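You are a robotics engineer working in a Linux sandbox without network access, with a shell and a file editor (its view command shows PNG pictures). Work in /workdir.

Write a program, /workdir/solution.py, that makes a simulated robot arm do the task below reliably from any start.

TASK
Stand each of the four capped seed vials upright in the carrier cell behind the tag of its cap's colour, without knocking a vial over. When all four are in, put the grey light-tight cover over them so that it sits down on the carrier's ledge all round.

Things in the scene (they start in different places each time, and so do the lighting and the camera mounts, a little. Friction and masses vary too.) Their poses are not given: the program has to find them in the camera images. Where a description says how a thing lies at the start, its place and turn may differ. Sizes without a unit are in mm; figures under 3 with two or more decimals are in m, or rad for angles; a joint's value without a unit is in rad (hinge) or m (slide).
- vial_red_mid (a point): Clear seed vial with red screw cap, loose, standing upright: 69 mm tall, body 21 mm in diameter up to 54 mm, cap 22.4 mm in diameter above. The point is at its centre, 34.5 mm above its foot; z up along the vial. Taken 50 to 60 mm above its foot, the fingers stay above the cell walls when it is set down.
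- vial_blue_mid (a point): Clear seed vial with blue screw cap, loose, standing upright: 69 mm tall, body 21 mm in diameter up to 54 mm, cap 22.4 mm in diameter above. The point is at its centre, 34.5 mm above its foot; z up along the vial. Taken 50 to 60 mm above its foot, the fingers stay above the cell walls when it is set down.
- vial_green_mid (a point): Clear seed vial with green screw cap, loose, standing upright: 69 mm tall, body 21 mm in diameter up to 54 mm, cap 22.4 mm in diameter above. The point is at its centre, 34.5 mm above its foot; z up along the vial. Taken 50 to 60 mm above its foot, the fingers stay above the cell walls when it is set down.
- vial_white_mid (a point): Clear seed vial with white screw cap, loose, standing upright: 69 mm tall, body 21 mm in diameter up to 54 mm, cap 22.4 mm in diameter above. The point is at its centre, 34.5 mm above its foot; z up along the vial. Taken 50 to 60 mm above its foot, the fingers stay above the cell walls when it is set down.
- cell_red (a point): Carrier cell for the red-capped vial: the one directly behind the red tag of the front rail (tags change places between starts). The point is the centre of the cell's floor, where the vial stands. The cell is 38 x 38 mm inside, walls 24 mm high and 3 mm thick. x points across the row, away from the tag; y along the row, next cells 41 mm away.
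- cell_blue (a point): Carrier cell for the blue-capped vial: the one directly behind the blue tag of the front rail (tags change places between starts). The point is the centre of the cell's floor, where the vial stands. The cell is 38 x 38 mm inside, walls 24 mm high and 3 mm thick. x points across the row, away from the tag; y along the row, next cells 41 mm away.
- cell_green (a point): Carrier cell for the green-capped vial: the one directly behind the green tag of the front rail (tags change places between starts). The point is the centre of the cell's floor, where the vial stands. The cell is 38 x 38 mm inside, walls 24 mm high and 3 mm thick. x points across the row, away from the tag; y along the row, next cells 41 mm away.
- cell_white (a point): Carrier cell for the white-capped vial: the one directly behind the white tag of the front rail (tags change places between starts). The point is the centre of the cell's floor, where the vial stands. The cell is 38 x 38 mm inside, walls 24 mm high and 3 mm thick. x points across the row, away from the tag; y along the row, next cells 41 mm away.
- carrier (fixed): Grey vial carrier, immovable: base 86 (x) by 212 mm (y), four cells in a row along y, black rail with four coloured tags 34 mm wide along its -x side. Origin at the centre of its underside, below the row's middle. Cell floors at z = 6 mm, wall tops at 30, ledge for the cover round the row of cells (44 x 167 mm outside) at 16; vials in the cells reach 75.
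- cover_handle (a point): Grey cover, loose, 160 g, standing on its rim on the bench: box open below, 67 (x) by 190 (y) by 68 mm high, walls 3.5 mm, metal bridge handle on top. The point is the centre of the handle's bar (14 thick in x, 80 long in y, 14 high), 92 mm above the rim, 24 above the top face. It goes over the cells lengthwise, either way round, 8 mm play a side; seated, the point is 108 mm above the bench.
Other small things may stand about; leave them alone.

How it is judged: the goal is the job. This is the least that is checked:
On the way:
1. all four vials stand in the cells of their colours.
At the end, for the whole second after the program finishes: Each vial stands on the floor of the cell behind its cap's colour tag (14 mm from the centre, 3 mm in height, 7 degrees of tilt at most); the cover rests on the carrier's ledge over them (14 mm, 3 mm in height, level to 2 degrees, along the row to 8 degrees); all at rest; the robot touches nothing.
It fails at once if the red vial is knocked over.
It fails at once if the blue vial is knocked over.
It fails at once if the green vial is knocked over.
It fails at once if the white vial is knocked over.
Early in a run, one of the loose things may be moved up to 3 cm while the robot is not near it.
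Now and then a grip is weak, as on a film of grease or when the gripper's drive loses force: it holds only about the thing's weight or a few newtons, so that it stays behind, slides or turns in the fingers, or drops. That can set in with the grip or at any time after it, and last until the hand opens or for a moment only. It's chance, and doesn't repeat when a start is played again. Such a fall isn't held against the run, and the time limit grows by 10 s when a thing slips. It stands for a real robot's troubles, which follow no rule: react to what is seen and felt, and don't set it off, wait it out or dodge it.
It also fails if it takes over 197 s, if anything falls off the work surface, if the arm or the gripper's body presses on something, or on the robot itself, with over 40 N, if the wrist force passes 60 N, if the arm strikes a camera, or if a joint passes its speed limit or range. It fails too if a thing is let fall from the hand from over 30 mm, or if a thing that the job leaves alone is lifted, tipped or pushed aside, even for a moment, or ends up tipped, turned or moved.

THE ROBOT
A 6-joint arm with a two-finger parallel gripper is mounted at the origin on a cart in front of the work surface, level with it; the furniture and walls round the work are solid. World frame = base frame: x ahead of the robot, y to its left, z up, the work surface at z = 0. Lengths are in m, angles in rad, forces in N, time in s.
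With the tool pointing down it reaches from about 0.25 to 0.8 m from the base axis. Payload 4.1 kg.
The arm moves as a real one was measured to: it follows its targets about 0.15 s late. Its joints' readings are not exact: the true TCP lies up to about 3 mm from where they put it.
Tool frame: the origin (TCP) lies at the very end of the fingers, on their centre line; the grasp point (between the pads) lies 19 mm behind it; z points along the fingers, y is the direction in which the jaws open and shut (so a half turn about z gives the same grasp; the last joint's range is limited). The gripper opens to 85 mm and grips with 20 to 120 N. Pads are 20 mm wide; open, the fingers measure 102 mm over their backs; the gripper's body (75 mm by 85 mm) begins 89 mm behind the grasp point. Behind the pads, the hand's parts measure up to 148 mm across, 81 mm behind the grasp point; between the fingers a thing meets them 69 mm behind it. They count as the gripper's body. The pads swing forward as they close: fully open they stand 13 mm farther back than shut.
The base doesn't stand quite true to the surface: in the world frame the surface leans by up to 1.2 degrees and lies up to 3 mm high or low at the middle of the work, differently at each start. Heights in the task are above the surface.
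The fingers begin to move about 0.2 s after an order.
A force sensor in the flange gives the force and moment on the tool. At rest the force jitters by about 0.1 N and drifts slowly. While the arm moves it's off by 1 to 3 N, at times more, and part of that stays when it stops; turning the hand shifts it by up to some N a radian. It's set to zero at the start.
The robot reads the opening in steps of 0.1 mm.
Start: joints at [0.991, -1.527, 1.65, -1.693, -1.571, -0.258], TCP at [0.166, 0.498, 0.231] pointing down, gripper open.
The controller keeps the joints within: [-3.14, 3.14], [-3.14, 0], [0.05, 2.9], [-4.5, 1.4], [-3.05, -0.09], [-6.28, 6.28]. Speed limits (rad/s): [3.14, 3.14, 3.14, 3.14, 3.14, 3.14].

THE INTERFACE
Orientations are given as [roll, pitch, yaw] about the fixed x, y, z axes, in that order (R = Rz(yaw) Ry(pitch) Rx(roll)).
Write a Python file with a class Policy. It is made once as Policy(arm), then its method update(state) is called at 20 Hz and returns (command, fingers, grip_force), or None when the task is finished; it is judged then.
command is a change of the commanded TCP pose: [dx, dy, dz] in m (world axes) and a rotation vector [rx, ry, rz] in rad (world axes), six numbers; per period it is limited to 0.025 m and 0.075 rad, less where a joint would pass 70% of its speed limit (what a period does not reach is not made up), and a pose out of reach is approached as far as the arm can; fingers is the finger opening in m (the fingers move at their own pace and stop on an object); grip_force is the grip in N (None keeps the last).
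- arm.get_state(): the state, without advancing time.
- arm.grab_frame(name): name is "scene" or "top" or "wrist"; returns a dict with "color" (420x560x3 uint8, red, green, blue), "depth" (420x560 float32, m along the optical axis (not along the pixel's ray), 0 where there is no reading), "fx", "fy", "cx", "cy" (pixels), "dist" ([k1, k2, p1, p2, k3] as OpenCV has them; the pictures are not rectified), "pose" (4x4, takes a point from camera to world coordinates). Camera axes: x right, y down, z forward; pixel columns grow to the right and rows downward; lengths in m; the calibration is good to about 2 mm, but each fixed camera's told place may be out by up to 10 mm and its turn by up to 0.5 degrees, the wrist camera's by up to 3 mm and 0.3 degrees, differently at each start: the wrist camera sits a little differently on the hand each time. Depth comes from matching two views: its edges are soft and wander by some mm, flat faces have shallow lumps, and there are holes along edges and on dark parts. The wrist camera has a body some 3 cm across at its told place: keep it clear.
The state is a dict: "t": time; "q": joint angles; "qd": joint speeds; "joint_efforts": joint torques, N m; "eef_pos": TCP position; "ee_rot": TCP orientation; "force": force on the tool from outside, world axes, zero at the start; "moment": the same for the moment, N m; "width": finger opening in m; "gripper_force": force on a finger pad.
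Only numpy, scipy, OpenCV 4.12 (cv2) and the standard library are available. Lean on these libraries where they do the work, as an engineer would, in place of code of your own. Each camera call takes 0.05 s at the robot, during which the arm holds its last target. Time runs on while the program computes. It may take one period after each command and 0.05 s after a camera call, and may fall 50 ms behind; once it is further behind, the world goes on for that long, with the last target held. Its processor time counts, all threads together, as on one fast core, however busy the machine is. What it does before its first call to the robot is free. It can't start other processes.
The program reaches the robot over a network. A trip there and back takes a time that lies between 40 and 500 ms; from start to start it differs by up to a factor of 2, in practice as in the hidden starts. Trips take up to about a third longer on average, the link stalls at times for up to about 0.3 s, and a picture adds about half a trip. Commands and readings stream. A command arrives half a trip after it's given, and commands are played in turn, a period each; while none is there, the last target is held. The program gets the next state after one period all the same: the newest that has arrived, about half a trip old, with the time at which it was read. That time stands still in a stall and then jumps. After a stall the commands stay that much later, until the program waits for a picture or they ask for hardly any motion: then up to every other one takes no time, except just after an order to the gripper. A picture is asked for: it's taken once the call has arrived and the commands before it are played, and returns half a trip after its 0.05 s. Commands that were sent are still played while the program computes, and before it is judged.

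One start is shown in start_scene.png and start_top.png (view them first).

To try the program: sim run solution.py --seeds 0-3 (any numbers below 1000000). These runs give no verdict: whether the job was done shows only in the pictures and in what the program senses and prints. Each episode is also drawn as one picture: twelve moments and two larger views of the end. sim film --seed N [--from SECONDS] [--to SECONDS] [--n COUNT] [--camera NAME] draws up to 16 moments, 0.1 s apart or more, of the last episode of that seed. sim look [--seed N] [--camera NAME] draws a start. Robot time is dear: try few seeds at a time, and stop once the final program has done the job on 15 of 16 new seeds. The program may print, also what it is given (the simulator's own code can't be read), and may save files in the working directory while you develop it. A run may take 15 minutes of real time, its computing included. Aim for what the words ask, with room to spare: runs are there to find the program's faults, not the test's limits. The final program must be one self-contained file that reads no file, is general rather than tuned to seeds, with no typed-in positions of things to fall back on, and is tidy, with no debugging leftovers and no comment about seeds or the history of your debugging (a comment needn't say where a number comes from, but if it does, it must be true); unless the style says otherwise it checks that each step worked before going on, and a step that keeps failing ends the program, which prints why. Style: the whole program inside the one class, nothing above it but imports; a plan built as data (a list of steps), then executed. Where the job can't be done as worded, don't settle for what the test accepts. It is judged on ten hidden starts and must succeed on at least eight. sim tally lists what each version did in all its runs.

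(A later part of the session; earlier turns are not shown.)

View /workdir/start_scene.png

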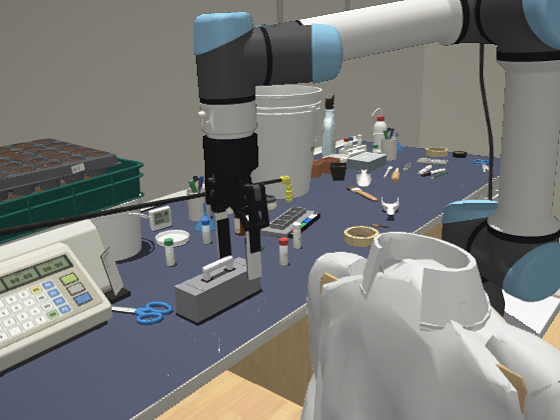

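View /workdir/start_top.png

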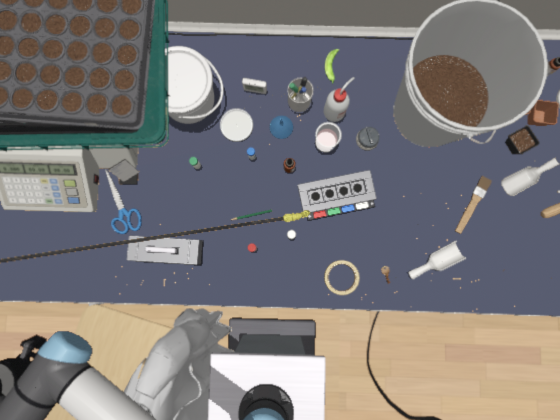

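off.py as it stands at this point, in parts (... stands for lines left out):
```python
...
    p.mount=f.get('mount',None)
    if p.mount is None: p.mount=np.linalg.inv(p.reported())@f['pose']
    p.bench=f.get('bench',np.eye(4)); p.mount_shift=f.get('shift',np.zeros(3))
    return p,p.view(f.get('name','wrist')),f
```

```bash
cd /workdir; cp solution.py v1.py; cat > solution.py <<'E'
import itertools

import cv2
import numpy as np
from scipy.optimize import least_squares
from scipy.spatial.transform import Rotation


class Policy:
    """Stands four vials in the cells of their colours and puts the cover over them.

    Places are in the bench frame, whose z = 0 is the measured work surface. A hand pose is
    [x, y, z, yaw, lean]; lean turns the downward-pointing hand about the axis of its jaws.
    A held thing is [x, z, turn]: its foot in the tool frame and its turn between the pads.
    Steps are generators that yield one command per period and raise Failed if a check fails.
    """

    class Failed(Exception):
        """A check did not pass; the message says why."""

    PERIOD, TRIES = 0.05, 5
    COLOURS = ("red", "green", "blue", "white")
    TINTS = {"red": (0, 11, 75), "green": (70, 16, 35), "blue": (103, 15, 75)}  # hue, spread, saturation
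    UP = np.array([0.0, 0.0, 1.0])

    CELL_PITCH, CELL_FLOOR, WALL_TOP, LEDGE = 0.041, 0.006, 0.030, 0.016
    TAG_HEIGHT, TAG_OFFSET, BAR_TOP = 0.015, 0.051, 0.099

    # hold: TCP above the foot; closed: opening when gripped; strip, ahead: the |y| and x of the tool
    # frame where the wrist camera sees the held thing's top; least: pixels needed to trust that.
    VIAL = {"name": "vial", "top": 0.069, "half_length": 0.011, "half_width": 0.011, "hold": 0.033,
            "closed": 0.021, "grip": 25.0, "strip": (0.0, 0.004), "ahead": -0.06, "least": 200}
    COVER = {"name": "cover", "top": 0.068, "half_length": 0.095, "half_width": 0.034, "hold": 0.076,
             "closed": 0.012, "grip": 40.0, "strip": (0.012, 0.028), "ahead": 0.025, "least": 1000}

    OPEN, NARROW = 0.046, 0.034     # finger openings
    LOW = 0.115                     # small things stay below this height
    HOVER, HIGH = 0.135, 0.36       # least travel height and survey height of the TCP
    TEST_LIFT, ROOM, REACH = 0.012, 0.018, 0.78

    SURVEY = np.array([(0.42, 0.26), (0.60, 0.16), (0.44, 0.02), (0.58, -0.17)])  # camera stations
    SIDE_STEPS = np.array([(0, 0), (-0.035, 0), (0.035, 0), (-0.06, 0.03), (0.05, -0.03)])
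    MAP_ORIGIN, MAP_CELL, MAP_SHAPE = np.array([0.30, -0.60]), 0.004, (160, 310)

    def __init__(self, arm):
        self.arm = arm
        self.state = arm.get_state()
        self.bench = np.eye(4)
        self.sent = self.reported()
        self.pose = np.r_[self.state["eef_pos"], self.state["ee_rot"][2], 0.0]
        self.opening, self.grip = self.state["width"], self.VIAL["grip"]
        self.held = self.last_gripped = None

        self.rays, self.overhead = {}, None
        self.mount, self.mount_shift = None, np.zeros(3)
        self.map_xy = (np.indices(self.MAP_SHAPE).transpose(1, 2, 0) + 0.5) * self.MAP_CELL + self.MAP_ORIGIN
        self.heights = np.full(self.MAP_SHAPE, -1.0)
        self.tall = np.zeros(self.MAP_SHAPE)
        self.vials, self.cells = {}, {}
        self.carrier = self.cover = None

        plan = [("map_surroundings",), ("survey",), ("measure_carrier",),
                *[("stow_vial", colour) for colour in self.COLOURS],
                ("check_vials",), ("put_cover_on",)]
        self.attempt = 0
        self.program = self.execute(plan)

    def update(self, state):
        self.state = state
        if self.opening == 0 and state["width"] > 0.008:
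            self.last_gripped = self.measured()[:2, 3]
        command = next(self.program, None)
        return None if command is None else (command, self.opening, self.grip)

    def execute(self, plan):
        for name, *arguments in plan:
            label = " ".join([name, *arguments])
            for self.attempt in range(self.TRIES):
                try:
                    yield from getattr(self, name)(*arguments)
                    break
                except self.Failed as failure:
                    why = str(failure)
                    print(f"{self.state['t']:.1f} s: {label}, try {self.attempt + 1}: {why}")
            else:
                print(f"Stopped: {label} failed {self.TRIES} times; last: {why}.")
                return
        print(f"Done after {self.state['t']:.1f} s: four vials in their cells, cover seated.")

    # ------------------------------------------------------------------ steps

    def map_surroundings(self):
        """Note the wrist camera's mounting and the big things on the bench, then rise above them."""
        self.mount = np.linalg.inv(self.reported()) @ self.arm.grab_frame("wrist")["pose"]
        self.overhead = self.arm.grab_frame("top")
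        self.map_tall_things()
        yield from self.move(self.at_height(self.HIGH))

    def survey(self):
        """Map the bench with the wrist camera and find everything roughly."""
        planes, caps = [], []
        for station in self.SURVEY + self.SIDE_STEPS[self.attempt]:
            yield from self.move([*station, self.HIGH, 0, 0], 0.45)
            view = yield from self.look()
            planes.append(view["plane"])
            caps += self.find_caps(view)
            self.carrier = self.find_tag_row(view) or self.carrier
        self.level_bench(np.mean(planes, axis=0))
        self.cover = self.find_cover_in_map()
        for cap in sorted(caps, key=lambda cap: -cap["misfit"]):
            self.vials[cap["colour"]] = cap["foot"][:2]
        missing = [f"the {colour} vial" for colour in self.COLOURS if colour not in self.vials]
        missing += ["the carrier"] * (self.carrier is None) + ["the cover"] * (self.cover is None)
        if missing:
            raise self.Failed("cannot see " + ", ".join(missing))

    def measure_carrier(self):
        """Measure the cells from two hand turns; their difference calibrates the wrist camera."""
        centre, heading = self.carrier
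        self.mount_shift = np.zeros(3)
        views, rows = [], []
        for yaw, ahead in ((heading, 0), (heading + np.pi / 2, 0.025)):
            spot = centre + ahead * self.direction(yaw) + self.SIDE_STEPS[self.attempt] / 4
            views.append((yield from self.look_at(spot, yaw, 0.15 + 0.02 * self.attempt)))
            rows.append(self.find_cell_row(views[-1], centre, heading))
        first, second = (view["tool"][:2, :2] for view in views)
        shift = np.linalg.solve(first - second, rows[1][0] - rows[0][0])
        if np.linalg.norm(shift) > 0.010:
            raise self.Failed("the two views of the carrier disagree")
        order = self.read_tags(views[0], *rows[0])
        self.mount_shift = np.r_[shift, 0]
        self.carrier = rows[1][0] + second @ shift, (rows[0][1] + rows[1][1]) / 2
        self.cells = dict(zip(order, self.cell_centres(*self.carrier)))
        self.map_tall_things()

    def stow_vial(self, colour):
        """Stand a vial in its cell. One that has to be taken at a slant is first stood on a free spot."""
        cell = self.cells[colour]
        for _ in range(3):
            foot, axis = yield from self.locate_vial(colour)
            if self.stands_in(cell, foot, axis):
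                return
            grasp, opening = self.choose_grasp(foot, axis)
            try:
                yield from self.pick(self.VIAL, grasp, opening, foot, axis)
                self.clear_from_map(foot, foot + self.VIAL["top"] * axis, 0.022)
                if abs(self.held[2]) < 0.1:
                    place, yaw = np.r_[cell, self.CELL_FLOOR], self.row_yaw()
                else:
                    place, yaw = self.choose_free_spot()
                yield from self.put(self.VIAL, place, yaw, above=0.045, creep=0.003)
            finally:
                self.vials[colour] = self.last_gripped
            self.vials[colour] = place[:2]
            view = yield from self.look()
            if any(self.stands_in(cell, cap["foot"], self.UP) for cap in self.find_caps(view)):
                return
        raise self.Failed("the vial does not stand in its cell")

    def check_vials(self):
        """See all four vials standing in their cells; stow again any that is not."""
        spot = self.carrier[0] + 0.025 * self.direction(self.row_yaw()) + self.SIDE_STEPS[self.attempt] / 2
        caps = self.find_caps((yield from self.look_at(spot, self.row_yaw(), 0.17)))
        for colour, cell in self.cells.items():
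            if not any(cap["colour"] == colour and self.stands_in(cell, cap["foot"], self.UP) for cap in caps):
                yield from self.stow_vial(colour)

    def put_cover_on(self):
        foot, yaw, pitch = yield from self.locate_cover()
        if self.is_seated(foot, yaw, pitch):
            return
        axis = -self.matrix([0, 0, 0, yaw, pitch])[:3, 2]
        grasp = np.r_[foot + self.COVER["hold"] * axis, yaw, pitch]
        try:
            yield from self.pick(self.COVER, grasp, self.OPEN, foot, axis)
            half = np.r_[0.085 * self.direction(yaw), 0]
            self.clear_from_map(foot - half, foot + half, 0.045)
            yield from self.put(self.COVER, np.r_[self.carrier[0], self.LEDGE], self.row_yaw(),
                                above=0.085, creep=self.WALL_TOP - self.LEDGE + 0.002)
        finally:
            self.cover = self.last_gripped, self.pose[3]
        if not self.is_seated(*(yield from self.locate_cover())):
            raise self.Failed("the cover does not sit on the ledge")

    def row_yaw(self):
        """The hand's yaw that has the jaws across the row of cells."""
        return self.carrier[1] + np.pi / 2

    def stands_in(self, cell, foot, axis):
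        return (axis[2] > 0.99 and np.linalg.norm(foot[:2] - cell) < 0.011
                and abs(foot[2] - self.CELL_FLOOR) < 0.003)

    def is_seated(self, foot, yaw, pitch):
        return (np.linalg.norm(foot[:2] - self.carrier[0]) < 0.011 and abs(foot[2] - self.LEDGE) < 0.0025
                and abs(np.sin(yaw - self.row_yaw())) < 0.09 and abs(pitch) < 0.03)

    # ------------------------------------------------------------------ finding things again

    def locate_vial(self, colour):
        """A vial's foot and axis, measured from close above; searches the bench if it is not there."""
        stations = iter(self.SURVEY)
        steps, found = list(self.SIDE_STEPS), None
        for _ in range(10):
            expected, close = self.vials[colour], bool(steps)
            if close:
                view = yield from self.look_at(expected + steps.pop(0), self.row_yaw(), self.HOVER)
            else:
                station = next(stations, None)
                if station is None:
                    break
                yield from self.travel([*station, self.HIGH, 0, 0])
                view = yield from self.look()
            found = self.find_vial(view, colour, expected)
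            if found:
                foot, axis, clear = found
                self.vials[colour] = (foot + axis * self.VIAL["top"] / 2)[:2]
                moved = np.linalg.norm(self.vials[colour] - expected) > 0.02
                if close and clear and not moved:
                    return foot, axis
                if moved or not close:
                    steps = list(self.SIDE_STEPS)
            elif close and not self.is_hidden(view, expected):
                steps = steps[:len(steps) == len(self.SIDE_STEPS) - 1]
        raise self.Failed("cannot find the vial")

    def locate_cover(self):
        """The middle of the cover's rim, its heading and its pitch."""
        xy, yaw = self.cover
        for step in self.SIDE_STEPS:
            cover = self.find_cover((yield from self.look_at(xy + 0.02 * self.direction(yaw) + step, yaw, 0.23)))
            if cover:
                self.cover = cover[0][:2], cover[1]
                return cover
        for station in self.SURVEY:
            yield from self.travel([*station, self.HIGH, 0, 0])
            yield from self.look()
        self.cover = self.find_cover_in_map() or self.cover
        raise self.Failed("cannot see the cover's handle")

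    # ------------------------------------------------------------------ handling

    def pick(self, thing, grasp, opening, foot, axis):
        """Grip a thing, lift it a little, check that it is held firmly and draw back with it."""
        self.opening, self.grip, self.last_gripped = opening, thing["grip"], grasp[:2]
        yield from self.travel(self.backed_off(grasp))
        yield from self.move(grasp, 0.15)
        yield from self.settle()
        yield from self.set_fingers(0.0)
        if abs(self.state["width"] - thing["closed"]) > 0.004:
            yield from self.release(opening)
            raise self.Failed(f"the fingers did not close on the {thing['name']}")
        hand = self.matrix(grasp)
        (x, _, z), down = (foot - hand[:3, 3]) @ hand[:3, :3], -axis @ hand[:3, :3]
        self.held = np.array([x, z, np.arctan2(down[0], down[2])])
        yield from self.move(self.at_height(grasp[2] + self.TEST_LIFT), 0.08)
        slipped = yield from self.measure_held(thing)
        upright = axis[2] > 0.99
        if self.state["gripper_force"] < self.grip / 2 or (slipped and upright):
            if self.has(thing):
                yield from self.move(self.pose_for(foot, grasp[3]) if slipped and upright else grasp, 0.05)
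            yield from self.release(opening)
            raise self.Failed(f"weak grip on the {thing['name']}; let go to take it anew")
        yield from self.move(self.backed_off(self.pose), 0.25)

    def put(self, thing, place, yaw, above, creep):
        """Carry the held thing over a place, see how it sits in the hand and set it down by touch."""
        yield from self.travel(self.pose_for(place + above * self.UP, yaw), self.load_box(thing))
        shifted = yield from self.measure_held(thing)
        if shifted:
            print(f"{self.state['t']:.1f} s: the {thing['name']} has shifted in the fingers; allowing for it")
            yield from self.move(self.pose_for(place + above * self.UP, yaw), 0.1)
        if not self.has(thing):
            yield from self.release(self.OPEN)
            raise self.Failed(f"the {thing['name']} dropped")
        yield from self.move(self.pose_for(place + (creep + 0.002 * shifted) * self.UP, yaw), 0.08)
        yield from self.touch_down(self.pose_for(place, yaw)[2] - 0.005)
        yield from self.release(self.OPEN)

    def has(self, thing):
        return self.state["width"] > thing["closed"] - 0.005

    def measure_held(self, thing):
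        """Look at the thing in the hand; if it is not where it was, note that and return True."""
        view = yield from self.look(remap=False)
        seen = self.find_held(view, thing) if self.has(thing) else None
        if seen is None or (np.abs(seen - self.held) < (0.005, 0.004, 0.06)).all():
            return False
        self.held = seen
        return True

    def pose_for(self, place, yaw):
        """The hand pose that has the held thing upright with its foot at a place."""
        x, z, turn = self.held
        offset = self.matrix([0, 0, 0, yaw, -turn])[:3, :3] @ [x, 0, z]
        return np.r_[place - offset, yaw, -turn]

    def backed_off(self, pose):
        """The pose drawn back along the fingers to a height from which the hand can travel."""
        fingers = self.matrix(pose)[:3, 2]
        return np.r_[pose[:3] + fingers / fingers[2] * max(self.HOVER - pose[2], 0.05), pose[3:]]

    def touch_down(self, lowest):
        """Creep down until the force sensor feels the support, then take the load off again."""
        yield from self.settle()
        rest = self.state["force"][2]
        while self.pose[2] > lowest and self.state["force"][2] - rest < 2.5:
            yield self.command(self.at_height(self.pose[2] - 0.004 * self.PERIOD))
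        if self.pose[2] > lowest:
            yield self.command(self.at_height(self.measured()[2, 3]))

    def release(self, opening):
        yield from self.set_fingers(opening)
        self.held = None
        yield from self.move(self.backed_off(self.pose), 0.2)

    def set_fingers(self, opening):
        """Order the fingers and wait until they have stopped."""
        self.opening, start, history = opening, self.state["width"], []
        for _ in range(60):
            yield np.zeros(6)
            now, width = self.state["t"], self.state["width"]
            history.append((now, width))
            earlier = [old for then, old in history if then < now - 0.12]
            if abs(width - start) > 0.003 and earlier and abs(earlier[-1] - width) < 0.0003:
                return

    # ------------------------------------------------------------------ motion

    @staticmethod
    def direction(angle):
        return np.array([np.cos(angle), np.sin(angle)])

    @staticmethod
    def matrix(pose):
        result = np.eye(4)
        result[:3, :3] = Rotation.from_euler("ZXY", [pose[3], np.pi, pose[4]]).as_matrix()
        result[:3, 3] = pose[:3]
        return result

    @staticmethod
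    def difference(goal, start):
        turn = Rotation.from_matrix(goal[:3, :3] @ start[:3, :3].T)
        return np.r_[goal[:3, 3] - start[:3, 3], turn.as_rotvec()]

    def reported(self):
        """The hand's pose in the world frame, as the robot reads it."""
        result = np.eye(4)
        result[:3, :3] = Rotation.from_euler("xyz", self.state["ee_rot"]).as_matrix()
        result[:3, 3] = self.state["eef_pos"]
        return result

    def measured(self):
        return np.linalg.inv(self.bench) @ self.reported()

    def at_height(self, z):
        return np.r_[self.pose[:2], z, self.pose[3:]]

    def command(self, pose):
        """One period's command towards a pose, kept within the controller's limits."""
        self.pose = np.array(pose, float)
        step = self.difference(self.bench @ self.matrix(pose), self.sent)
        step /= max(1, np.linalg.norm(step[:3]) / 0.024, np.linalg.norm(step[3:]) / 0.07)
        self.sent[:3, 3] += step[:3]
        self.sent[:3, :3] = Rotation.from_rotvec(step[3:]).as_matrix() @ self.sent[:3, :3]
        return step

    def move(self, goal, speed=0.35):
        """A straight move with a smooth start and stop."""
        start, change = self.pose, np.asarray(goal, float) - self.pose
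        length, angle = np.linalg.norm(change[:3]), np.hypot(change[3], 1.5 * change[4])
        duration = max(1.5 * length / speed, np.sqrt(6 * length / 1.5), 1.5 * angle / 1.3, np.sqrt(6 * angle / 5))
        for share in np.linspace(0, 1, int(np.ceil(duration / self.PERIOD - 0.01)) + 1)[1:]:
            yield self.command(start + change * share ** 2 * (3 - 2 * share))

    def settle(self):
        """Wait until the hand is where it was sent; make up for what the controller left out."""
        for _ in range(3):
            for _ in range(35):
                yield self.command(self.pose)
                error = self.difference(self.sent, self.reported())
                if np.linalg.norm(error[:3]) < 0.0007 and np.linalg.norm(error[3:]) < 0.005:
                    return
            if self.opening == 0 and np.linalg.norm(error[:3]) < 0.003:
                return
            if np.abs(self.state["qd"]).max() < 0.01:
                self.sent = self.reported()
        raise self.Failed("the arm does not reach its target")

    def travel(self, goal, load=None):
        """Go to a pose at the lowest height that clears everything on the way."""
        goal = np.array(goal, float)
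        way = np.linspace(self.pose, goal, 20)
        way[:, 2] = max(self.HOVER, goal[2], self.LOW - load[3] if load else 0)
        height = self.clear_height(way, load)
        if self.pose[2] < height:
            yield from self.move(self.at_height(height), 0.25)
        yield from self.move(np.r_[goal[:2], height, goal[3:]])
        yield from self.move(goal, 0.2)

    # ------------------------------------------------------------------ clearance

    @staticmethod
    def hand_boxes(opening):
        """The hand as boxes: (x from, x to, half width in y, where it begins behind the TCP)."""
        return [(-0.011, 0.011, opening / 2 + 0.010, 0.0),     # pads
                (-0.013, 0.013, opening / 2 + 0.015, 0.036),   # fingers
                (-0.020, 0.020, 0.066, 0.066),                 # knuckles
                (-0.043, 0.043, 0.045, 0.105),                 # body
                (0.055, 0.095, 0.028, 0.170),                  # camera
                (-0.055, 0.055, 0.055, 0.260)]                 # wrist

    def load_box(self, thing):
        x, z, turn = self.held
        half = thing["half_length"]
        return min(x, 0) - half, max(x, 0) + half, thing["half_width"], -z - half * abs(np.sin(turn))

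    def gap(self, pose, boxes, obstacles):
        """Least distance of obstacle points from boxes that extend backwards without end."""
        hand = self.matrix(pose)
        x, y, z = ((obstacles - hand[:3, 3]) @ hand[:3, :3]).T
        squares = [np.maximum(np.maximum(x0 - x, x - x1), 0) ** 2
                   + np.maximum(np.abs(y) - half, 0) ** 2 + np.maximum(z + back, 0) ** 2
                   for x0, x1, half, back in boxes]
        return np.sqrt(np.min(squares, initial=1.0))

    def obstacles(self, places, margin):
        """Points on the tops of small things and on the tops and sides of tall ones, near some places."""
        near = ((self.map_xy > places.min(0) - margin) & (self.map_xy < places.max(0) + margin)).all(2)
        points = [np.dstack([self.map_xy, grid])[near & (grid > 0.005)] for grid in (self.heights, self.tall)]
        beside = cv2.erode(self.tall, np.ones((3, 3)))
        for z in np.arange(self.LOW, self.tall.max(), 0.015):
            side = self.map_xy[near & (self.tall > z) & (beside < z)]
            points.append(np.c_[side, np.full(len(side), z)])
        return np.vstack(points)

    def clear_height(self, poses, load=None):
        """The least TCP height, from the poses' own upwards, at which all of them are clear."""
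        boxes = self.hand_boxes(self.OPEN) + ([load] if load else [])
        obstacles = self.obstacles(poses[:, :2], 0.13 + 0.3 * np.abs(np.sin(poses[:, 4])).max())
        obstacles = obstacles[obstacles[:, 2] > 0.04]
        height = poses[:, 2].max()
        for x, y, _, yaw, lean in poses:
            while height < self.HIGH and self.gap([x, y, height, yaw, lean], boxes, obstacles) < 0.010:
                height += 0.01
        return height

    def roomiest(self, options, obstacles):
        """Of (cost, pose, opening) options within reach, the pose and opening with the best room less cost."""
        best, most = None, -np.inf
        for cost, pose, opening in sorted(options, key=lambda option: option[0]):
            if self.ROOM - cost <= most:
                break
            wrist = pose[:2] - 0.28 * self.matrix(pose)[:2, 2]
            if 0.30 < np.linalg.norm(wrist) < self.REACH:
                room = min(self.gap(pose, self.hand_boxes(opening), obstacles), self.ROOM)
                if room > 0.001 and room - cost > most:
                    best, most = (pose, opening), room - cost
        return best

    def choose_grasp(self, foot, axis):
        """A hand pose and opening for a vial: from straight above if there is room, else leaning."""
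        if axis[2] > 0.99:
            yaws = self.row_yaw() + np.radians(np.arange(-180, 180, 10))
        else:
            towards = np.arctan2(axis[1], axis[0]) - self.row_yaw()
            yaws = self.row_yaw() + (towards + np.array([0, np.pi])) % (2 * np.pi) - np.pi
        options = []
        for yaw, lean in itertools.product(yaws, np.radians([0, -15, 15, -25, 25, -35, 35, -45, 45])):
            turn = np.arctan2(-axis[:2] @ self.direction(yaw), axis[2]) - lean
            if abs(turn) < np.radians(50):
                fingers = np.r_[np.sin(lean) * self.direction(yaw), -np.cos(lean)]
                tip = foot + (self.VIAL["hold"] + 0.015) * axis + 0.015 * max(np.cos(2 * turn), 0) * fingers
                cost = 0.002 * abs(yaw - self.row_yaw()) + 0.005 * (abs(turn) > 0.1) + 0.006 * abs(turn)
                options += [(cost, np.r_[tip, yaw, lean], self.OPEN),
                            (cost + 0.004, np.r_[tip, yaw, lean], self.NARROW)]
        obstacles = self.obstacles(foot[None, :2], 0.25)
        own = self.distance_to_line(obstacles[:, :2], foot, foot + self.VIAL["top"] * axis) < 0.020
        best = self.roomiest(options, obstacles[~own | (obstacles[:, 2] >= self.LOW)])
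        if best is None:
            raise self.Failed("no room for the hand round the vial")
        return best

    def choose_free_spot(self):
        """A nearby bare place on the bench and the hand's yaw for standing the held vial there."""
        bare = (np.abs(self.heights) < 0.005) & (cv2.dilate(self.tall, np.ones((31, 31))) == 0)
        bare &= np.abs(np.linalg.norm(self.map_xy, axis=2) - 0.55) < 0.18
        room = cv2.distanceTransform(bare.astype(np.uint8), cv2.DIST_L2, 5) * self.MAP_CELL
        merit = np.minimum(room, 0.06) - 0.05 * np.linalg.norm(self.map_xy - self.pose[:2], axis=2)
        place = np.r_[self.map_xy.reshape(-1, 2)[merit.argmax()], 0]
        yaws = self.row_yaw() + np.radians(np.arange(-180, 180, 15))
        options = [(0.002 * abs(yaw - self.pose[3]), self.pose_for(place, yaw), self.OPEN) for yaw in yaws]
        best = self.roomiest(options, self.obstacles(place[None, :2], 0.3))
        return place, self.pose[3] if best is None else best[0][3]

    # ------------------------------------------------------------------ map

    @staticmethod
    def distance_to_line(xy, start, end):
        """Distance, seen from above, of points from the stretch between two points."""
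        offsets, line = xy - start[:2], end[:2] - start[:2]
        share = np.clip(offsets @ line / max(line @ line, 1e-9), 0, 1)
        return np.linalg.norm(offsets - share[..., None] * line, axis=-1)

    def clear_from_map(self, start, end, radius):
        self.heights[self.distance_to_line(self.map_xy, start, end) < radius] = 0

    def enter(self, grid, points):
        """Give the map cells that the points fall in the points' greatest height."""
        index = np.floor((points[:, :2] - self.MAP_ORIGIN) / self.MAP_CELL).astype(int)
        inside = ((index >= 0) & (index < self.MAP_SHAPE)).all(1)
        index = tuple(index[inside].T)
        grid[index] = -1
        np.maximum.at(grid, index, points[inside, 2].astype(float))

    def map_tall_things(self):
        """Map bulky tall things from the overhead picture, lined up on the tags once those are known.

        Thin things overhead, such as the sprayer's lance, only block the view and are left out.
        """
        view = self.make_view("top", self.overhead)
        points, shifts = view["points"], []
        for colour in self.TINTS.keys() & self.cells.keys():
            tag = self.cells[colour] - self.TAG_OFFSET * self.direction(self.carrier[1])
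            near = (np.linalg.norm(points[..., :2] - tag, axis=2) < 0.05) & (view["height"] < 0.035)
            patch = near & self.is_colour(view["hsv"], colour) & (view["hsv"][..., 1] > 100)
            if patch.sum() > 30:
                shifts.append(tag - np.median(self.on_level(view, patch, self.TAG_HEIGHT), axis=0))
        high = (view["height"] > self.LOW) & (view["height"] < 0.45)
        bulky = cv2.morphologyEx(high.astype(np.uint8), cv2.MORPH_CLOSE, np.ones((5, 5)))
        bulky = cv2.morphologyEx(bulky, cv2.MORPH_OPEN, np.ones((13, 13))) > 0
        grid = np.zeros(self.MAP_SHAPE)
        self.enter(grid, points[bulky & high] + np.r_[np.median(shifts or [(0, 0)], axis=0), 0])
        self.tall = cv2.dilate(grid, np.ones((5, 5)))

    def level_bench(self, plane):
        """Turn and shift the bench frame onto a plane z = a x + b y + c measured in it."""
        change = np.eye(4)
        change[:3, :3] = Rotation.from_rotvec([plane[1], -plane[0], 0]).as_matrix()
        change[2, 3] = plane[2]
        self.bench = self.bench @ change

    # ------------------------------------------------------------------ pictures

    def look_at(self, xy, yaw, z):
        """Take a picture with the wrist camera straight above a point."""
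        offset = self.matrix([0, 0, 0, yaw, 0])[:2, :3] @ self.mount[:3, 3]
        pose = np.r_[xy - offset, z, yaw, 0]
        pose[2] = self.clear_height(pose[None])
        yield from self.travel(pose)
        return (yield from self.look())

    def look(self, remap=True):
        yield from self.settle()
        view = self.make_view("wrist", self.arm.grab_frame("wrist"))
        if remap:
            self.enter(self.heights, view["points"][~view["hidden"] & np.isfinite(view["height"])])
        return view

    def make_view(self, name, frame):
        """A picture with each pixel's place on the bench and its height above the surface in view."""
        if name not in self.rays:
            shape = frame["depth"].shape
            pixels = np.indices(shape, np.float32)[::-1].reshape(2, -1).T.copy()
            lens = np.array([[frame["fx"], 0, frame["cx"]], [0, frame["fy"], frame["cy"]], [0, 0, 1]])
            flat = cv2.undistortPoints(pixels[:, None], lens, np.asarray(frame["dist"], float))
            self.rays[name] = np.dstack([flat.reshape(*shape, 2), np.ones(shape, np.float32)])
        camera = np.linalg.inv(self.bench) @ frame["pose"]
        tool = camera @ np.linalg.inv(self.mount)
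        eye = camera[:3, 3] + (tool[:3, :3] @ self.mount_shift if name == "wrist" else 0)
        rays = cv2.transform(self.rays[name], camera[:3, :3])
        raw = rays * np.where(frame["depth"] > 0, frame["depth"], np.nan)[..., None] + eye.astype(np.float32)
        plane = self.fit_surface(raw[::5, ::5].reshape(-1, 3))
        points = raw.copy()
        points[..., 2] -= raw[..., :2] @ plane[:2].astype(np.float32) + np.float32(plane[2])
        height = points[..., 2]
        return {"points": points, "height": height, "hidden": self.near_above(height, self.LOW + 0.008),
                "raw": raw, "plane": plane, "rays": rays, "eye": eye, "tool": tool,
                "hsv": cv2.cvtColor(frame["color"], cv2.COLOR_RGB2HSV)}

    def fit_surface(self, points):
        points = points[(np.abs(points[:, 2]) < 0.03) & (points[:, 0] > self.MAP_ORIGIN[0])]
        if len(points) < 200:
            return np.zeros(3)
        terms = np.c_[points[:, :2], np.ones(len(points))]
        plane = np.array([0, 0, np.percentile(points[:, 2], 35)])
        for band in (0.012, 0.007, 0.004, 0.002, 0.002):
            near = np.abs(terms @ plane - points[:, 2]) < band
            plane = np.linalg.lstsq(terms[near], points[near, 2], rcond=None)[0]
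        return plane

    @staticmethod
    def near_above(height, limit):
        """Pixels on or beside anything higher than a limit."""
        return cv2.dilate((height > limit).astype(np.uint8), np.ones((11, 11))) > 0

    @staticmethod
    def on_level(view, pixels, height):
        """Where the pixels' rays meet a level above the bench."""
        rays, eye, plane = view["rays"][pixels], view["eye"], view["plane"]
        reach = (height + plane[2] + eye[:2] @ plane[:2] - eye[2]) / (rays[:, 2] - rays[:, :2] @ plane[:2])
        return eye[:2] + rays[:, :2] * reach[:, None]

    def is_hidden(self, view, xy):
        """Whether something overhead blocks the view of a vial's top at a place."""
        blocked = self.on_level(view, view["hidden"], self.VIAL["top"])
        return bool((np.linalg.norm(blocked - xy, axis=1) < 0.03).any())

    @staticmethod
    def blobs(mask, least):
        """Pixel indices of each connected patch with at least so many pixels."""
        count, labels, stats, _ = cv2.connectedComponentsWithStats(mask.astype(np.uint8))
        for label in range(1, count):
            left, top, width, height, area = stats[label]
            if area >= least:
                rows, columns = np.nonzero(labels[top:top + height, left:left + width] == label)
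                yield rows + top, columns + left

    @staticmethod
    def is_whole(pixels, hidden):
        """Whether a patch touches neither the picture's edge nor what hides things."""
        return (all(3 < index.min() and index.max() < size - 4 for index, size in zip(pixels, hidden.shape))
                and not hidden[pixels].any())

    @staticmethod
    def rectangle(xy):
        """Centre, length, width and heading (0 to pi) of the smallest rectangle round points."""
        centre, (length, width), angle = cv2.minAreaRect(np.ascontiguousarray(xy * 1000, np.float32))
        if width > length:
            length, width, angle = width, length, angle + 90
        return np.array(centre) / 1000, length / 1000, width / 1000, np.radians(angle) % np.pi

    def is_colour(self, hsv, colour):
        hue, saturation, value = hsv[..., 0].astype(np.int16), hsv[..., 1], hsv[..., 2]
        if colour == "white":
            return (saturation < 65) & (value > 95) & ~self.is_colour(hsv, "green")
        middle, spread, least = self.TINTS[colour]
        return (np.abs((hue - middle + 90) % 180 - 90) < spread) & (saturation > least) & (value > 50)

    def colour_of(self, hsv):
        shares = {colour: self.is_colour(hsv, colour).sum() for colour in self.COLOURS}
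        best = max(shares, key=shares.get)
        return best if shares[best] > 0.6 * len(hsv) else None

    # ------------------------------------------------------------------ finding vials

    def find_vial(self, view, colour, expected):
        """Foot and axis of the vial of a colour and whether it is in full view, or None."""
        others = [xy for other, xy in self.vials.items() if other != colour]
        matches = []
        for cap in self.find_caps(view):
            distance = np.linalg.norm(cap["foot"][:2] - expected)
            taken = min(np.linalg.norm(cap["foot"][:2] - xy) for xy in others) < 0.012
            if not taken and (cap["colour"] == colour or distance < 0.008):
                matches.append((distance, cap))
        if matches:
            cap = min(matches, key=lambda match: match[0])[1]
            return cap["foot"], self.UP, cap["clear"]
        return self.find_fallen(view, colour, others)

    def find_caps(self, view):
        """Lone, level, cap-sized tops at the height of a standing vial."""
        caps, height = [], view["height"]
        for blob in self.blobs((height > 0.052) & (height < self.LOW), 60):
            top, peak = np.percentile(height[blob], [80, 98])
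            pixels = tuple(index[height[blob] > top - 0.007] for index in blob)
            xy = self.on_level(view, pixels, top)
            centre, length, width, _ = self.rectangle(xy)
            colour = self.colour_of(view["hsv"][pixels])
            level = np.mean(np.abs(height[pixels] - top) < 0.002) > 0.55 or len(xy) < 600
            if (colour and level and 0.063 < top < 0.089 and peak < top + 0.004
                    and 0.011 < length < 0.029 and width > 0.008 and np.linalg.norm(centre) < self.REACH
                    and self.rectangle(view["points"][blob][:, :2])[1] < 0.036):
                whole = self.is_whole(pixels, view["hidden"])
                caps.append({"colour": colour, "clear": whole and width > 0.016,
                             "foot": np.r_[(xy.mean(0) + centre) / 2, max(top - self.VIAL["top"] - 0.0005, 0)],
                             "misfit": length - width + abs(top - self.VIAL["top"]) + 0.02 * (not whole)})
        return caps

    def find_fallen(self, view, colour, others):
        """Foot and axis of a lying or leaning vial of a colour and whether it is in full view, or None."""
        points, half = view["points"], self.VIAL["top"] / 2
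        offsets = points[..., :2] - self.carrier[0].astype(np.float32)
        across, along = (np.abs(offsets @ self.direction(angle)) for angle in (self.carrier[1], self.row_yaw()))
        ground = np.select([(across < 0.026) & (along < 0.088), (across < 0.064) & (along < 0.110)],
                           [self.WALL_TOP - 0.003, self.LEDGE])
        mask = (view["height"] > ground + 0.009) & (view["height"] < 0.09) & ~view["hidden"]
        for xy in others:
            mask &= np.linalg.norm(points[..., :2] - xy.astype(np.float32), axis=2) > 0.014
        mask = cv2.morphologyEx(mask.astype(np.uint8), cv2.MORPH_CLOSE, np.ones((3, 3)))
        for pixels in self.blobs((cv2.erode(mask, np.ones((3, 3))) > 0) & np.isfinite(view["height"]), 250):
            cloud, hsv = points[pixels].astype(float), view["hsv"][pixels]
            _, length, width, _ = self.rectangle(cloud[:, :2])
            if not (0.025 < length < 0.08 and 0.012 < width < 0.03):
                continue
            centre, axis, misfit = self.fit_vial(cloud[::1 + len(cloud) // 400])
            offset = (cloud - centre) @ axis
            if axis[2] < 0.4:
                ends = [hsv[side * offset > half - 0.014] for side in (1, -1)]
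                if min(map(len, ends)) < 20:
                    continue
                if (np.median(ends[1][:, 1]) > np.median(ends[0][:, 1])) != (colour == "white"):
                    axis, offset = -axis, -offset
            cap, body = hsv[offset > half - 0.014], hsv[offset < half - 0.018]
            if misfit < 0.0012 and self.colour_of(cap) == colour and self.is_colour(body, "white").sum() > 30:
                whole = self.is_whole(pixels, cv2.dilate(view["hidden"].astype(np.uint8), np.ones((7, 7))) > 0)
                return centre - half * axis, axis, whole
        return None

    def fit_vial(self, cloud):
        """Centre, upward axis and median misfit of the vial-sized cylinder that best fits points."""
        half, radius = self.VIAL["top"] / 2, self.VIAL["half_width"] - 0.0003

        def unit(tilt, heading):
            return np.r_[np.sin(tilt) * self.direction(heading), np.cos(tilt)]

        def distances(guess):
            offsets, axis = cloud - guess[:3], unit(*guess[3:])
            along = offsets @ axis
            return np.maximum(np.linalg.norm(offsets - np.outer(along, axis), axis=1) - radius, np.abs(along) - half)

        middle, _, _, heading = self.rectangle(cloud[:, :2])
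        peak = np.percentile(cloud[:, 2], 95)
        guesses = [np.r_[middle, peak - radius, np.pi / 2, heading]]
        if peak > 0.045:
            highest = cloud[cloud[:, 2] > peak - 0.008].mean(0)
            guesses += [np.r_[highest - half * unit(0.55, towards), 0.55, towards]
                        for towards in (heading, heading + np.pi)]
        fit = min((least_squares(distances, guess, loss="soft_l1", f_scale=0.001, max_nfev=30,
                                 x_scale=[0.001] * 3 + [0.03] * 2) for guess in guesses), key=lambda fit: fit.cost)
        centre, axis = fit.x[:3], unit(*fit.x[3:])
        axis = np.copysign(1, axis[2]) * axis
        if axis[2] < 0.4:
            centre = centre + axis * np.percentile((cloud - centre) @ axis, [1, 99]).mean()
        return centre, axis, np.median(np.abs(fit.fun))

    def find_held(self, view, thing):
        """Fit the corner of top and front face to the thing between the fingers; None if it is hidden."""
        points = view["raw"][::2].reshape(-1, 3)[view["height"][::2].ravel() > 0.006]
        x, y, z = ((points - view["tool"][:3, 3]) @ view["tool"][:3, :3]).T
        inner, outer = thing["strip"]
        keep = (np.abs(y) >= inner) & (np.abs(y) < outer) & (x > thing["ahead"]) & (np.abs(z + 0.008) < 0.048)
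        x, z = x[keep], z[keep]

        def outline(turn):
            """The points across and down the thing, as far as they can be part of it at this turn."""
            across, down = x * np.cos(turn) - z * np.sin(turn), x * np.sin(turn) + z * np.cos(turn)
            near = np.abs(across - 0.012 * np.sin(turn)) < thing["half_length"] + 0.015
            return across[near], down[near]

        def densest(values):
            values = np.sort(values)
            counts = np.searchsorted(values, values + 0.0025) - np.arange(len(values))
            return (counts.max(), values[counts.argmax()] + 0.00125) if len(values) else (0, 0)

        turn = max(np.radians(np.arange(-60, 61, 2)),
                   key=lambda turn: sum(densest(values)[0] for values in outline(turn)))
        for _ in range(3):
            across, down = outline(turn)
            count, top = densest(down)
            if count < thing["least"]:
                return None
            on_top = np.abs(down - top) < 0.0015
            front = np.percentile(across[on_top], 99.5)
            middle, foot = front - thing["half_length"], np.median(down[on_top]) + thing["top"]
            held = np.array([middle * np.cos(turn) + foot * np.sin(turn),
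                             foot * np.cos(turn) - middle * np.sin(turn), turn])
            on_front = (np.abs(across - front) < 0.003) & (down > top + 0.016)
            if thing is self.VIAL and on_front.sum() > 60:
                turn += np.polyfit(down[on_front], across[on_front], 1)[0]
            else:
                turn -= np.polyfit(across[on_top], down[on_top], 1)[0]
        return held

    # ------------------------------------------------------------------ finding the carrier

    def cell_centres(self, centre, heading):
        return centre + np.outer(np.arange(-1.5, 2) * self.CELL_PITCH, self.direction(heading + np.pi / 2))

    def find_tag_row(self, view):
        """Rough centre and heading of the carrier from its three coloured tags, or None."""
        level = np.abs(view["height"] - self.TAG_HEIGHT) < 0.006
        tags = []
        for colour in self.TINTS:
            patches = self.blobs(level & self.is_colour(view["hsv"], colour), 100)
            shapes = [self.rectangle(self.on_level(view, pixels, self.TAG_HEIGHT)) for pixels in patches]
            tags.append([centre for centre, length, width, _ in shapes
                         if 0.026 < length < 0.042 and 0.008 < width < 0.024])
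        for trio in itertools.product(*tags):
            middle, length, width, angle = self.rectangle(np.array(trio))
            if width > 0.005 or not 0.07 < length < 0.135:
                continue
            offsets = view["points"][np.abs(view["height"] - self.WALL_TOP) < 0.008][:, :2] - middle
            along = self.direction(angle)
            for heading in (angle - np.pi / 2, (angle + 1.5 * np.pi) % (2 * np.pi) - np.pi):
                behind = self.TAG_OFFSET * self.direction(heading)
                walls = offsets[(np.abs((offsets - behind) @ self.direction(heading)) < 0.025)
                                & (np.abs(offsets @ along) < 0.11)]
                if len(walls) > 100 and np.ptp(np.percentile(walls @ along, [3, 97])) > 0.13:
                    # The white tag may be at either end of three neighbours: the walls tell which.
                    slide = 0 if length > 0.10 else np.sign(np.percentile(walls @ along, [3, 97]).sum())
                    return middle + behind + slide * along * self.CELL_PITCH / 2, heading
        return None

    def find_cell_row(self, view, centre, heading):
        """Exact centre and heading of the carrier from the dark discs on its cells' floors."""
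        value = view["hsv"][..., 2]
        near = np.linalg.norm(view["points"][..., :2] - centre.astype(np.float32), axis=2) < 0.09
        ledge = near & (np.abs(view["height"] - self.LEDGE) < 0.003)
        if ledge.sum() < 500:
            raise self.Failed("the carrier is not in view")
        for share in (0.45, 0.38, 0.52, 0.31, 0.6, 0.25):
            dark = (value < share * np.percentile(value[ledge], 70)).astype(np.uint8)
            discs = []
            for pixels in self.blobs(cv2.morphologyEx(dark, cv2.MORPH_OPEN, np.ones((5, 5))), 200):
                xy = self.on_level(view, pixels, self.CELL_FLOOR)
                _, length, width, _ = self.rectangle(xy)
                offset = xy.mean(0) - centre
                if (0.018 < width and length < min(0.030, width + 0.003) and np.linalg.norm(offset) < 0.11
                        and abs(offset @ self.direction(heading)) < 0.018):
                    discs.append(xy.mean(0))
            if len(discs) == 4:
                discs = np.array(sorted(discs, key=lambda xy: xy @ self.direction(heading + np.pi / 2)))
                along = np.arange(-1.5, 2) @ discs
                row = discs.mean(0), np.arctan2(-along[0], along[1])
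                if np.abs(self.cell_centres(*row) - discs).max() < 0.002:
                    return row
        raise self.Failed("cannot make out the four cells")

    def read_tags(self, view, centre, heading):
        order = []
        for cell in self.cell_centres(centre, heading):
            tag = (cell - self.TAG_OFFSET * self.direction(heading)).astype(np.float32)
            order.append(self.colour_of(view["hsv"][np.linalg.norm(view["points"][..., :2] - tag, axis=2) < 0.005]))
        if set(order) != set(self.COLOURS):
            raise self.Failed(f"the tags read {order}")
        return order

    # ------------------------------------------------------------------ finding the cover

    def find_cover_in_map(self):
        """Rough centre and heading of the cover: where its outline holds most of the map at its height."""
        level = (np.abs(self.heights - self.COVER["top"]) < 0.006) | (np.abs(self.heights - self.BAR_TOP) < 0.008)
        offsets = (np.indices((53, 53)).transpose(1, 2, 0) - 26) * self.MAP_CELL
        best, most = None, 0.4
        for yaw in np.radians(np.arange(0, 180, 6)):
            outline = ((np.abs(offsets @ self.direction(yaw)) < self.COVER["half_length"])
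                       & (np.abs(offsets @ self.direction(yaw + np.pi / 2)) < self.COVER["half_width"]))
            share = cv2.filter2D(level.astype(np.float32), -1, outline / outline.sum(),
                                 borderType=cv2.BORDER_CONSTANT)
            if share.max() > most:
                best, most = (self.map_xy.reshape(-1, 2)[share.argmax()], yaw), share.max()
        return best

    def find_cover(self, view):
        """Middle of the rim, heading and pitch of the cover from its handle bar and top face, or None."""
        points, height, rise = view["points"], view["height"], self.BAR_TOP - self.COVER["top"]
        for level in np.arange(self.BAR_TOP, 0.20, 0.008):
            for pixels in self.blobs(np.abs(height - level) < 0.012, 150):
                bar = np.percentile(height[pixels], 60)
                centre, length, width, _ = self.rectangle(self.on_level(view, pixels, bar - 0.002))
                if not (0.072 < length < 0.090 and 0.008 < width < 0.024
                        and self.is_whole(pixels, self.near_above(height, bar + 0.02))):
                    continue
                along = np.linalg.eigh(np.cov(points[pixels][:, :2].T))[1][:, 1]
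                yaw = np.arctan2(along[1], along[0]) % np.pi
                face = points[np.abs(height - bar + rise) < 0.02].astype(float)
                x, y = ((face[:, :2] - centre) @ self.direction(angle) for angle in (yaw, yaw + np.pi / 2))
                beside = (np.abs(x) < 0.06) & (np.abs(np.abs(y) - 0.021) < 0.006)
                if beside.sum() < 300:
                    continue
                terms = np.c_[x, y, np.ones(len(x))][beside]
                slope, roll, middle = np.linalg.lstsq(terms, face[beside, 2], rcond=None)[0]
                if abs(bar - middle - rise) < 0.006:
                    normal = np.r_[-slope * self.direction(yaw) - roll * self.direction(yaw + np.pi / 2), 1]
                    normal /= np.linalg.norm(normal)
                    pitch = np.arctan(slope)
                    top = np.r_[centre, middle + rise / normal[2]]
                    return top + self.BAR_TOP * self.matrix([0, 0, 0, yaw, pitch])[:3, 2], yaw, pitch
        return None
E
sed -i "s/p.view(f.get('name','wrist'))/p.make_view(f.get('name','wrist'),f)/" off.py
cat > t1.py <<'E'
from off import *
import glob,time
for d in '8abe6 6875f b5177 41b74 caccf 1982b 5e7d5 577e6 bfbfe f1476'.split():
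    fs=sorted(glob.glob(f'd/{d}/*.pkl')); print('==',d)
    p,v,f=load(fs[0]); p.overhead=pickle.load(open(fs[1],'rb')); caps=[]; rows=[]; crate=[]
    for n in fs[2:]:
        f=pickle.load(open(n,'rb'))
        if f['name']!='wrist' or f['st']['width']<.03 or f['hand'][2]>.2 and f['hand'][0]<.2: continue
        p.bench=f['bench'];p.mount_shift=f['shift'];v=p.make_view('wrist',f); z=f['hand'][2]
        if z>.3:
            r=p.find_tag_row(v); p.carrier=r or p.carrier; rows.append(r is not None); caps+=[c['colour'][0] for c in p.find_caps(v)]
        elif abs(z-.15)<.001 and not p.cells:
            p.carrier=p.find_cell_row(v,*p.carrier); p.cells=dict(zip(p.read_tags(v,*p.carrier),p.cell_centres(*p.carrier))); print(rows,''.join(caps),p.carrier)
        else:
            t=time.time();c=p.find_cover(v) if z>.16 else None
            print(n[-6:-4],[(c['colour'][0],int(c['clear']),round(c['foot'][2]*1000,1).item()) for c in p.find_caps(v)],c if c else '',end=' | ')
            for col in p.COLOURS:
                r=p.find_fallen(v,col,[])
                if r and r[1][2]<.99: print('FALLEN',col,r)
    p.map_tall_things(); m=(p.tall>.2)&(p.map_xy[...,1]>0); Q=p.map_xy[m&(p.map_xy[...,1]<.32)&(p.map_xy[...,0]<.75)]; m2=(p.tall>0)&(p.map_xy[...,0]<.62)&(np.abs(p.map_xy[...,1])<.42)
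    print('\ncrate',Q.min(0),'spurious',m2.sum())
E
python3 t1.py
```

```text
== 8abe6
[False, False, True, True, True, False, False, True, True] gwrbgwrwrgwrbgwr (array([ 0.6035, -0.2561]), np.float64(-0.329890346654599))
13 []  | 14 [('r', 1, 0.3)]  | 17 [('b', 0, 0.2), ('w', 1, 0.2)]  | 20 [('b', 1, 0.1)]  | 23 []  | 24 [('g', 1, 0.2)]  | 27 [('w', 1, 6.2), ('g', 1, 6.1), ('r', 1, 6.2), ('b', 1, 5.9)]  | 28 [] (array([0.3851, 0.227 , 0.0001]), np.float64(1.710596589522596), np.float64(-0.0004982881427911147)) | 31 [] (array([ 0.6051, -0.2562,  0.0163]), np.float64(1.259068649831127), np.float64(-0.00018971009528215093)) | 
crate [0.674 0.246] spurious 0
== 6875f
[False, False, True, True, True, False, False, True, True] bgrwbgbgbbgrwbgb (array([ 0.6014, -0.2073]), np.float64(0.3248475983763752))
13 []  | 14 [('w', 1, 0.1)]  | 17 [('g', 1, 0.0)]  | 18 [('g', 1, 0.0)]  | 21 [('b', 1, 0.1)]  | 22 [('b', 1, 0.0)]  | 25 [('r', 1, 0.0)]  | 28 [('r', 1, 6.0), ('g', 1, 5.8), ('b', 1, 6.1), ('w', 1, 5.7)]  | 29 [] (array([0.3656, 0.3529, 0.0001]), np.float64(1.8420559182714458), np.float64(-0.0014285689386280545)) | 32 [] (array([ 0.6037, -0.2093,  0.0161]), np.float64(1.9100368124876428), np.float64(-0.002322256012093335)) | 
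crate [0.67  0.242] spurious 0
== b5177
[False, False, True, True] rgbwrrgbw (array([ 0.5198, -0.2474]), np.float64(-0.27904363431986695))
07 []  | 08 [('b', 0, 0.2), ('g', 1, 0.3), ('w', 0, 0.0)]  | 10 [('b', 0, 0.2), ('g', 1, 0.3), ('w', 0, 0.0)]  | 13 [('g', 1, 6.0)]  | 14 [('b', 1, 0.2)]  | 17 [('b', 1, 6.1), ('g', 1, 6.0)]  | 18 [('w', 1, 0.3), ('r', 1, 0.1)]  | 21 [('w', 1, 6.0), ('g', 0, 5.7)]  | 22 [('r', 1, 0.1)]  | 25 [('w', 1, 6.2), ('r', 1, 6.1), ('b', 1, 5.9)]  | 26 [('w', 1, 6.1), ('r', 1, 6.2), ('b', 1, 6.2), ('g', 1, 6.0)]  | 27 [] (array([0.4063, 0.3331, 0.0002]), np.float64(1.77002830850652), np.float64(-0.0011351545853058084)) | 30 [] (array([ 0.5223, -0.245 ,  0.0164]), np.float64(1.285070621832577), np.float64(0.0008413891936094809)) | 
crate [0.674 0.242] spurious 0
== 41b74
[False, False, False, True] rgwrbrgwb (array([ 0.5444, -0.3293]), np.float64(0.06715463651501792))
07 []  | 08 [('b', 1, 0.4)]  | 11 [('b', 1, 6.2)]  | 12 [('w', 1, 0.2), ('g', 1, 0.4)]  | 15 [('b', 0, 6.3)]  | 16 [('g', 1, 0.3)]  | 19 [('b', 0, 6.2), ('g', 1, 6.2)]  | 20 [('w', 1, 0.4)]  | 23 [('b', 1, 6.4), ('w', 1, 6.2)]  | 24 [('r', 1, 0.4)]  | 27 [('b', 1, 6.4), ('w', 1, 6.3), ('r', 1, 6.3), ('g', 1, 6.0)]  | FALLEN white (array([ 0.415 , -0.2095,  0.0167]), array([-0.7556, -0.6526, -0.0559]), False)
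28 [('b', 1, 6.1), ('w', 1, 6.4), ('r', 1, 6.2), ('g', 1, 6.2)]  | 29 [] (array([0.3675, 0.2932, 0.0004]), np.float64(1.8129911425648904), np.float64(-0.0013350611810951166)) | 32 [] (array([ 0.5445, -0.328 ,  0.0166]), np.float64(1.6364256851507937), np.float64(-0.0012306068844948764)) | 
crate [0.678 0.25 ] spurious 0
== caccf
[False, False, True, True] wbgrgrwg (array([ 0.6008, -0.253 ]), np.float64(-0.2828898207943037))
07 []  | 08 [('r', 1, 0.0), ('g', 1, 0.0)]  | 11 [('r', 1, 6.0)]  | 12 [('g', 1, 0.0)]  | 15 [('r', 1, 6.1), ('g', 1, 6.1)]  | 16 [('w', 1, 0.0)]  | FALLEN white (array([0.8193, 0.063 , 0.0064]), array([-0.9414,  0.3368, -0.0153]), False)
19 [('r', 1, 6.1), ('g', 1, 6.2), ('w', 1, 5.9)]  | 20 [('b', 1, 0.0)]  | 23 [('b', 1, 6.0), ('r', 1, 5.8)]  | 24 [('b', 1, 6.0), ('r', 1, 6.0), ('g', 1, 6.0), ('w', 1, 5.8)]  | 25 [] (array([0.4215, 0.1183, 0.0002]), np.float64(1.9855928663675257), np.float64(-0.0014512307010772756)) | 28 [] (array([ 0.6008, -0.2516,  0.0162]), np.float64(1.2984589610946797), np.float64(-0.0010729906152023073)) | 
crate [0.686 0.246] spurious 0
== 1982b
[False, False, True, True] gbrwwgbw (array([ 0.6263, -0.2015]), np.float64(-0.14370388765655823))
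07 []  | 08 [('b', 1, 0.0)]  | 11 [('b', 1, 5.6)]  | 12 [('w', 1, 0.0)]  | 14 [('w', 1, 0.0)]  | 17 [('b', 1, 5.9), ('w', 1, 5.5)]  | 18 [('g', 1, 0.0)]  | 21 [('g', 1, 5.6), ('b', 1, 5.6), ('w', 1, 5.4)]  | 22 [('r', 1, 0.0)]  | 25 [('g', 0, 5.7), ('b', 1, 5.8), ('w', 1, 5.8), ('r', 1, 5.5)]  | 26 [('g', 1, 5.7), ('b', 1, 5.8), ('w', 1, 5.7), ('r', 1, 5.6)]  | 27 []  | 28 [] (array([ 0.4568,  0.2352, -0.0001]), np.float64(1.5046638359403801), np.float64(-0.0014943683292520417)) | 31 [] (array([ 0.6242, -0.2002,  0.0159]), np.float64(1.4126082675743834), np.float64(0.0019821814992923466)) | 
crate [0.682 0.246] spurious 0
== 5e7d5
[False, False, False, True] bwgrgrbr (array([ 0.5479, -0.2585]), np.float64(-0.07848772721439255))
07 []  | 08 [('r', 1, 0.0)]  | 11 [('r', 1, 5.6)]  | 12 [('b', 1, 0.0)]  | 15 [('r', 1, 5.8), ('b', 1, 5.7)]  | 16 [('g', 0, 0.0), ('w', 1, 0.0)]  | 19 [('w', 1, 5.7), ('r', 1, 5.6), ('b', 0, 5.4)]  | 20 [('g', 1, 0.0)]  | 23 [('w', 1, 5.7), ('r', 1, 5.9), ('g', 1, 5.6), ('b', 1, 5.6)]  | 24 [('w', 1, 5.7), ('r', 1, 5.9), ('g', 1, 5.6), ('b', 1, 5.7)]  | 25 [] (array([0.451 , 0.2046, 0.0002]), np.float64(1.533718171489634), np.float64(0.006298366849250283)) | 28 [] (array([ 0.5476, -0.2552,  0.0159]), np.float64(1.4894852134818093), np.float64(-0.0011850013511541246)) | 
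crate [0.674 0.25 ] spurious 0
== 577e6
[False, False, False, True] rwgbbw (array([ 0.6026, -0.2735]), np.float64(-0.18190838634390935))
07 []  | 08 [('w', 1, 0.2)]  | 11 [('w', 1, 6.1)]  | 12 [('b', 1, 0.2)]  | 15 [('w', 1, 6.0), ('b', 1, 6.0)]  | 16 [('r', 0, 0.1), ('g', 1, 0.2)]  | FALLEN white (array([0.8047, 0.2592, 0.0139]), array([ 0.3888, -0.9084,  0.1539]), False)
19 [('w', 1, 6.2), ('b', 1, 6.1), ('g', 1, 6.1)]  | 20 [('r', 1, 0.1)]  | 23 [('r', 1, 6.0), ('w', 1, 5.8)]  | 24 [('r', 1, 6.0), ('w', 1, 6.3), ('b', 1, 6.2), ('g', 1, 6.0)]  | 25 []  | FALLEN white (array([0.4972, 0.1693, 0.0544]), array([0.0349, 0.9959, 0.083 ]), False)
26 [] (array([0.4663, 0.1631, 0.0003]), np.float64(1.432193396408304), np.float64(-0.001521722344378649)) | 29 [] (array([ 0.603 , -0.2731,  0.0164]), np.float64(1.3989348504257635), np.float64(-0.0029959634714176227)) | FALLEN white (array([ 0.3731, -0.3871,  0.0115]), array([ 0.5312, -0.8471, -0.0172]), False)

crate [0.67  0.246] spurious 0
== bfbfe
[False, False, False, True] gwbgrgrb (array([ 0.6106, -0.1686]), np.float64(0.2080640679612514))
07 []  | 08 [('r', 1, 0.3)]  | 11 [('r', 1, 6.1)]  | 12 [('b', 1, 0.2)]  | 15 [('b', 1, 6.2)]  | 16 [('g', 1, 0.3), ('w', 0, 0.0)]  | 17 []  | 18 [('w', 1, 0.1), ('g', 1, 0.2)]  | 19 []  | 20 [('g', 1, 0.3)]  | 21 [('g', 1, 0.2)]  | 24 [('b', 0, 6.3), ('r', 1, 6.3), ('g', 1, 6.1)]  | 25 [('w', 1, 0.2)]  | 28 [('b', 1, 6.3), ('w', 1, 6.2), ('r', 1, 5.8)]  | 29 [('b', 1, 6.2), ('w', 1, 6.3), ('r', 1, 6.2), ('g', 1, 6.2)]  | 30 [] (array([0.3789, 0.2265, 0.0003]), np.float64(1.2699052636041035), np.float64(-0.0018873143920396847)) | 33 [] (array([ 0.6109, -0.1672,  0.0165]), np.float64(1.7671650657247642), np.float64(-0.001009983810914139)) | 
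crate [0.678 0.246] spurious 0
== f1476
[False, False, False, True] rwbggrw (array([ 0.6072, -0.2377]), np.float64(0.2021937976562199))
07 []  | 08 [('w', 1, 0.0)]  | 11 [('w', 1, 5.5)]  | 12 [('r', 1, 0.0)]  | 15 [('w', 0, 5.7), ('r', 1, 5.6)]  | 16 [('g', 1, 0.0)]  | 19 [('w', 1, 5.7), ('g', 1, 5.6), ('r', 1, 5.4)]  | 20 [('b', 1, 0.0)]  | 
crate [0.682 0.25 ] spurious 0
```

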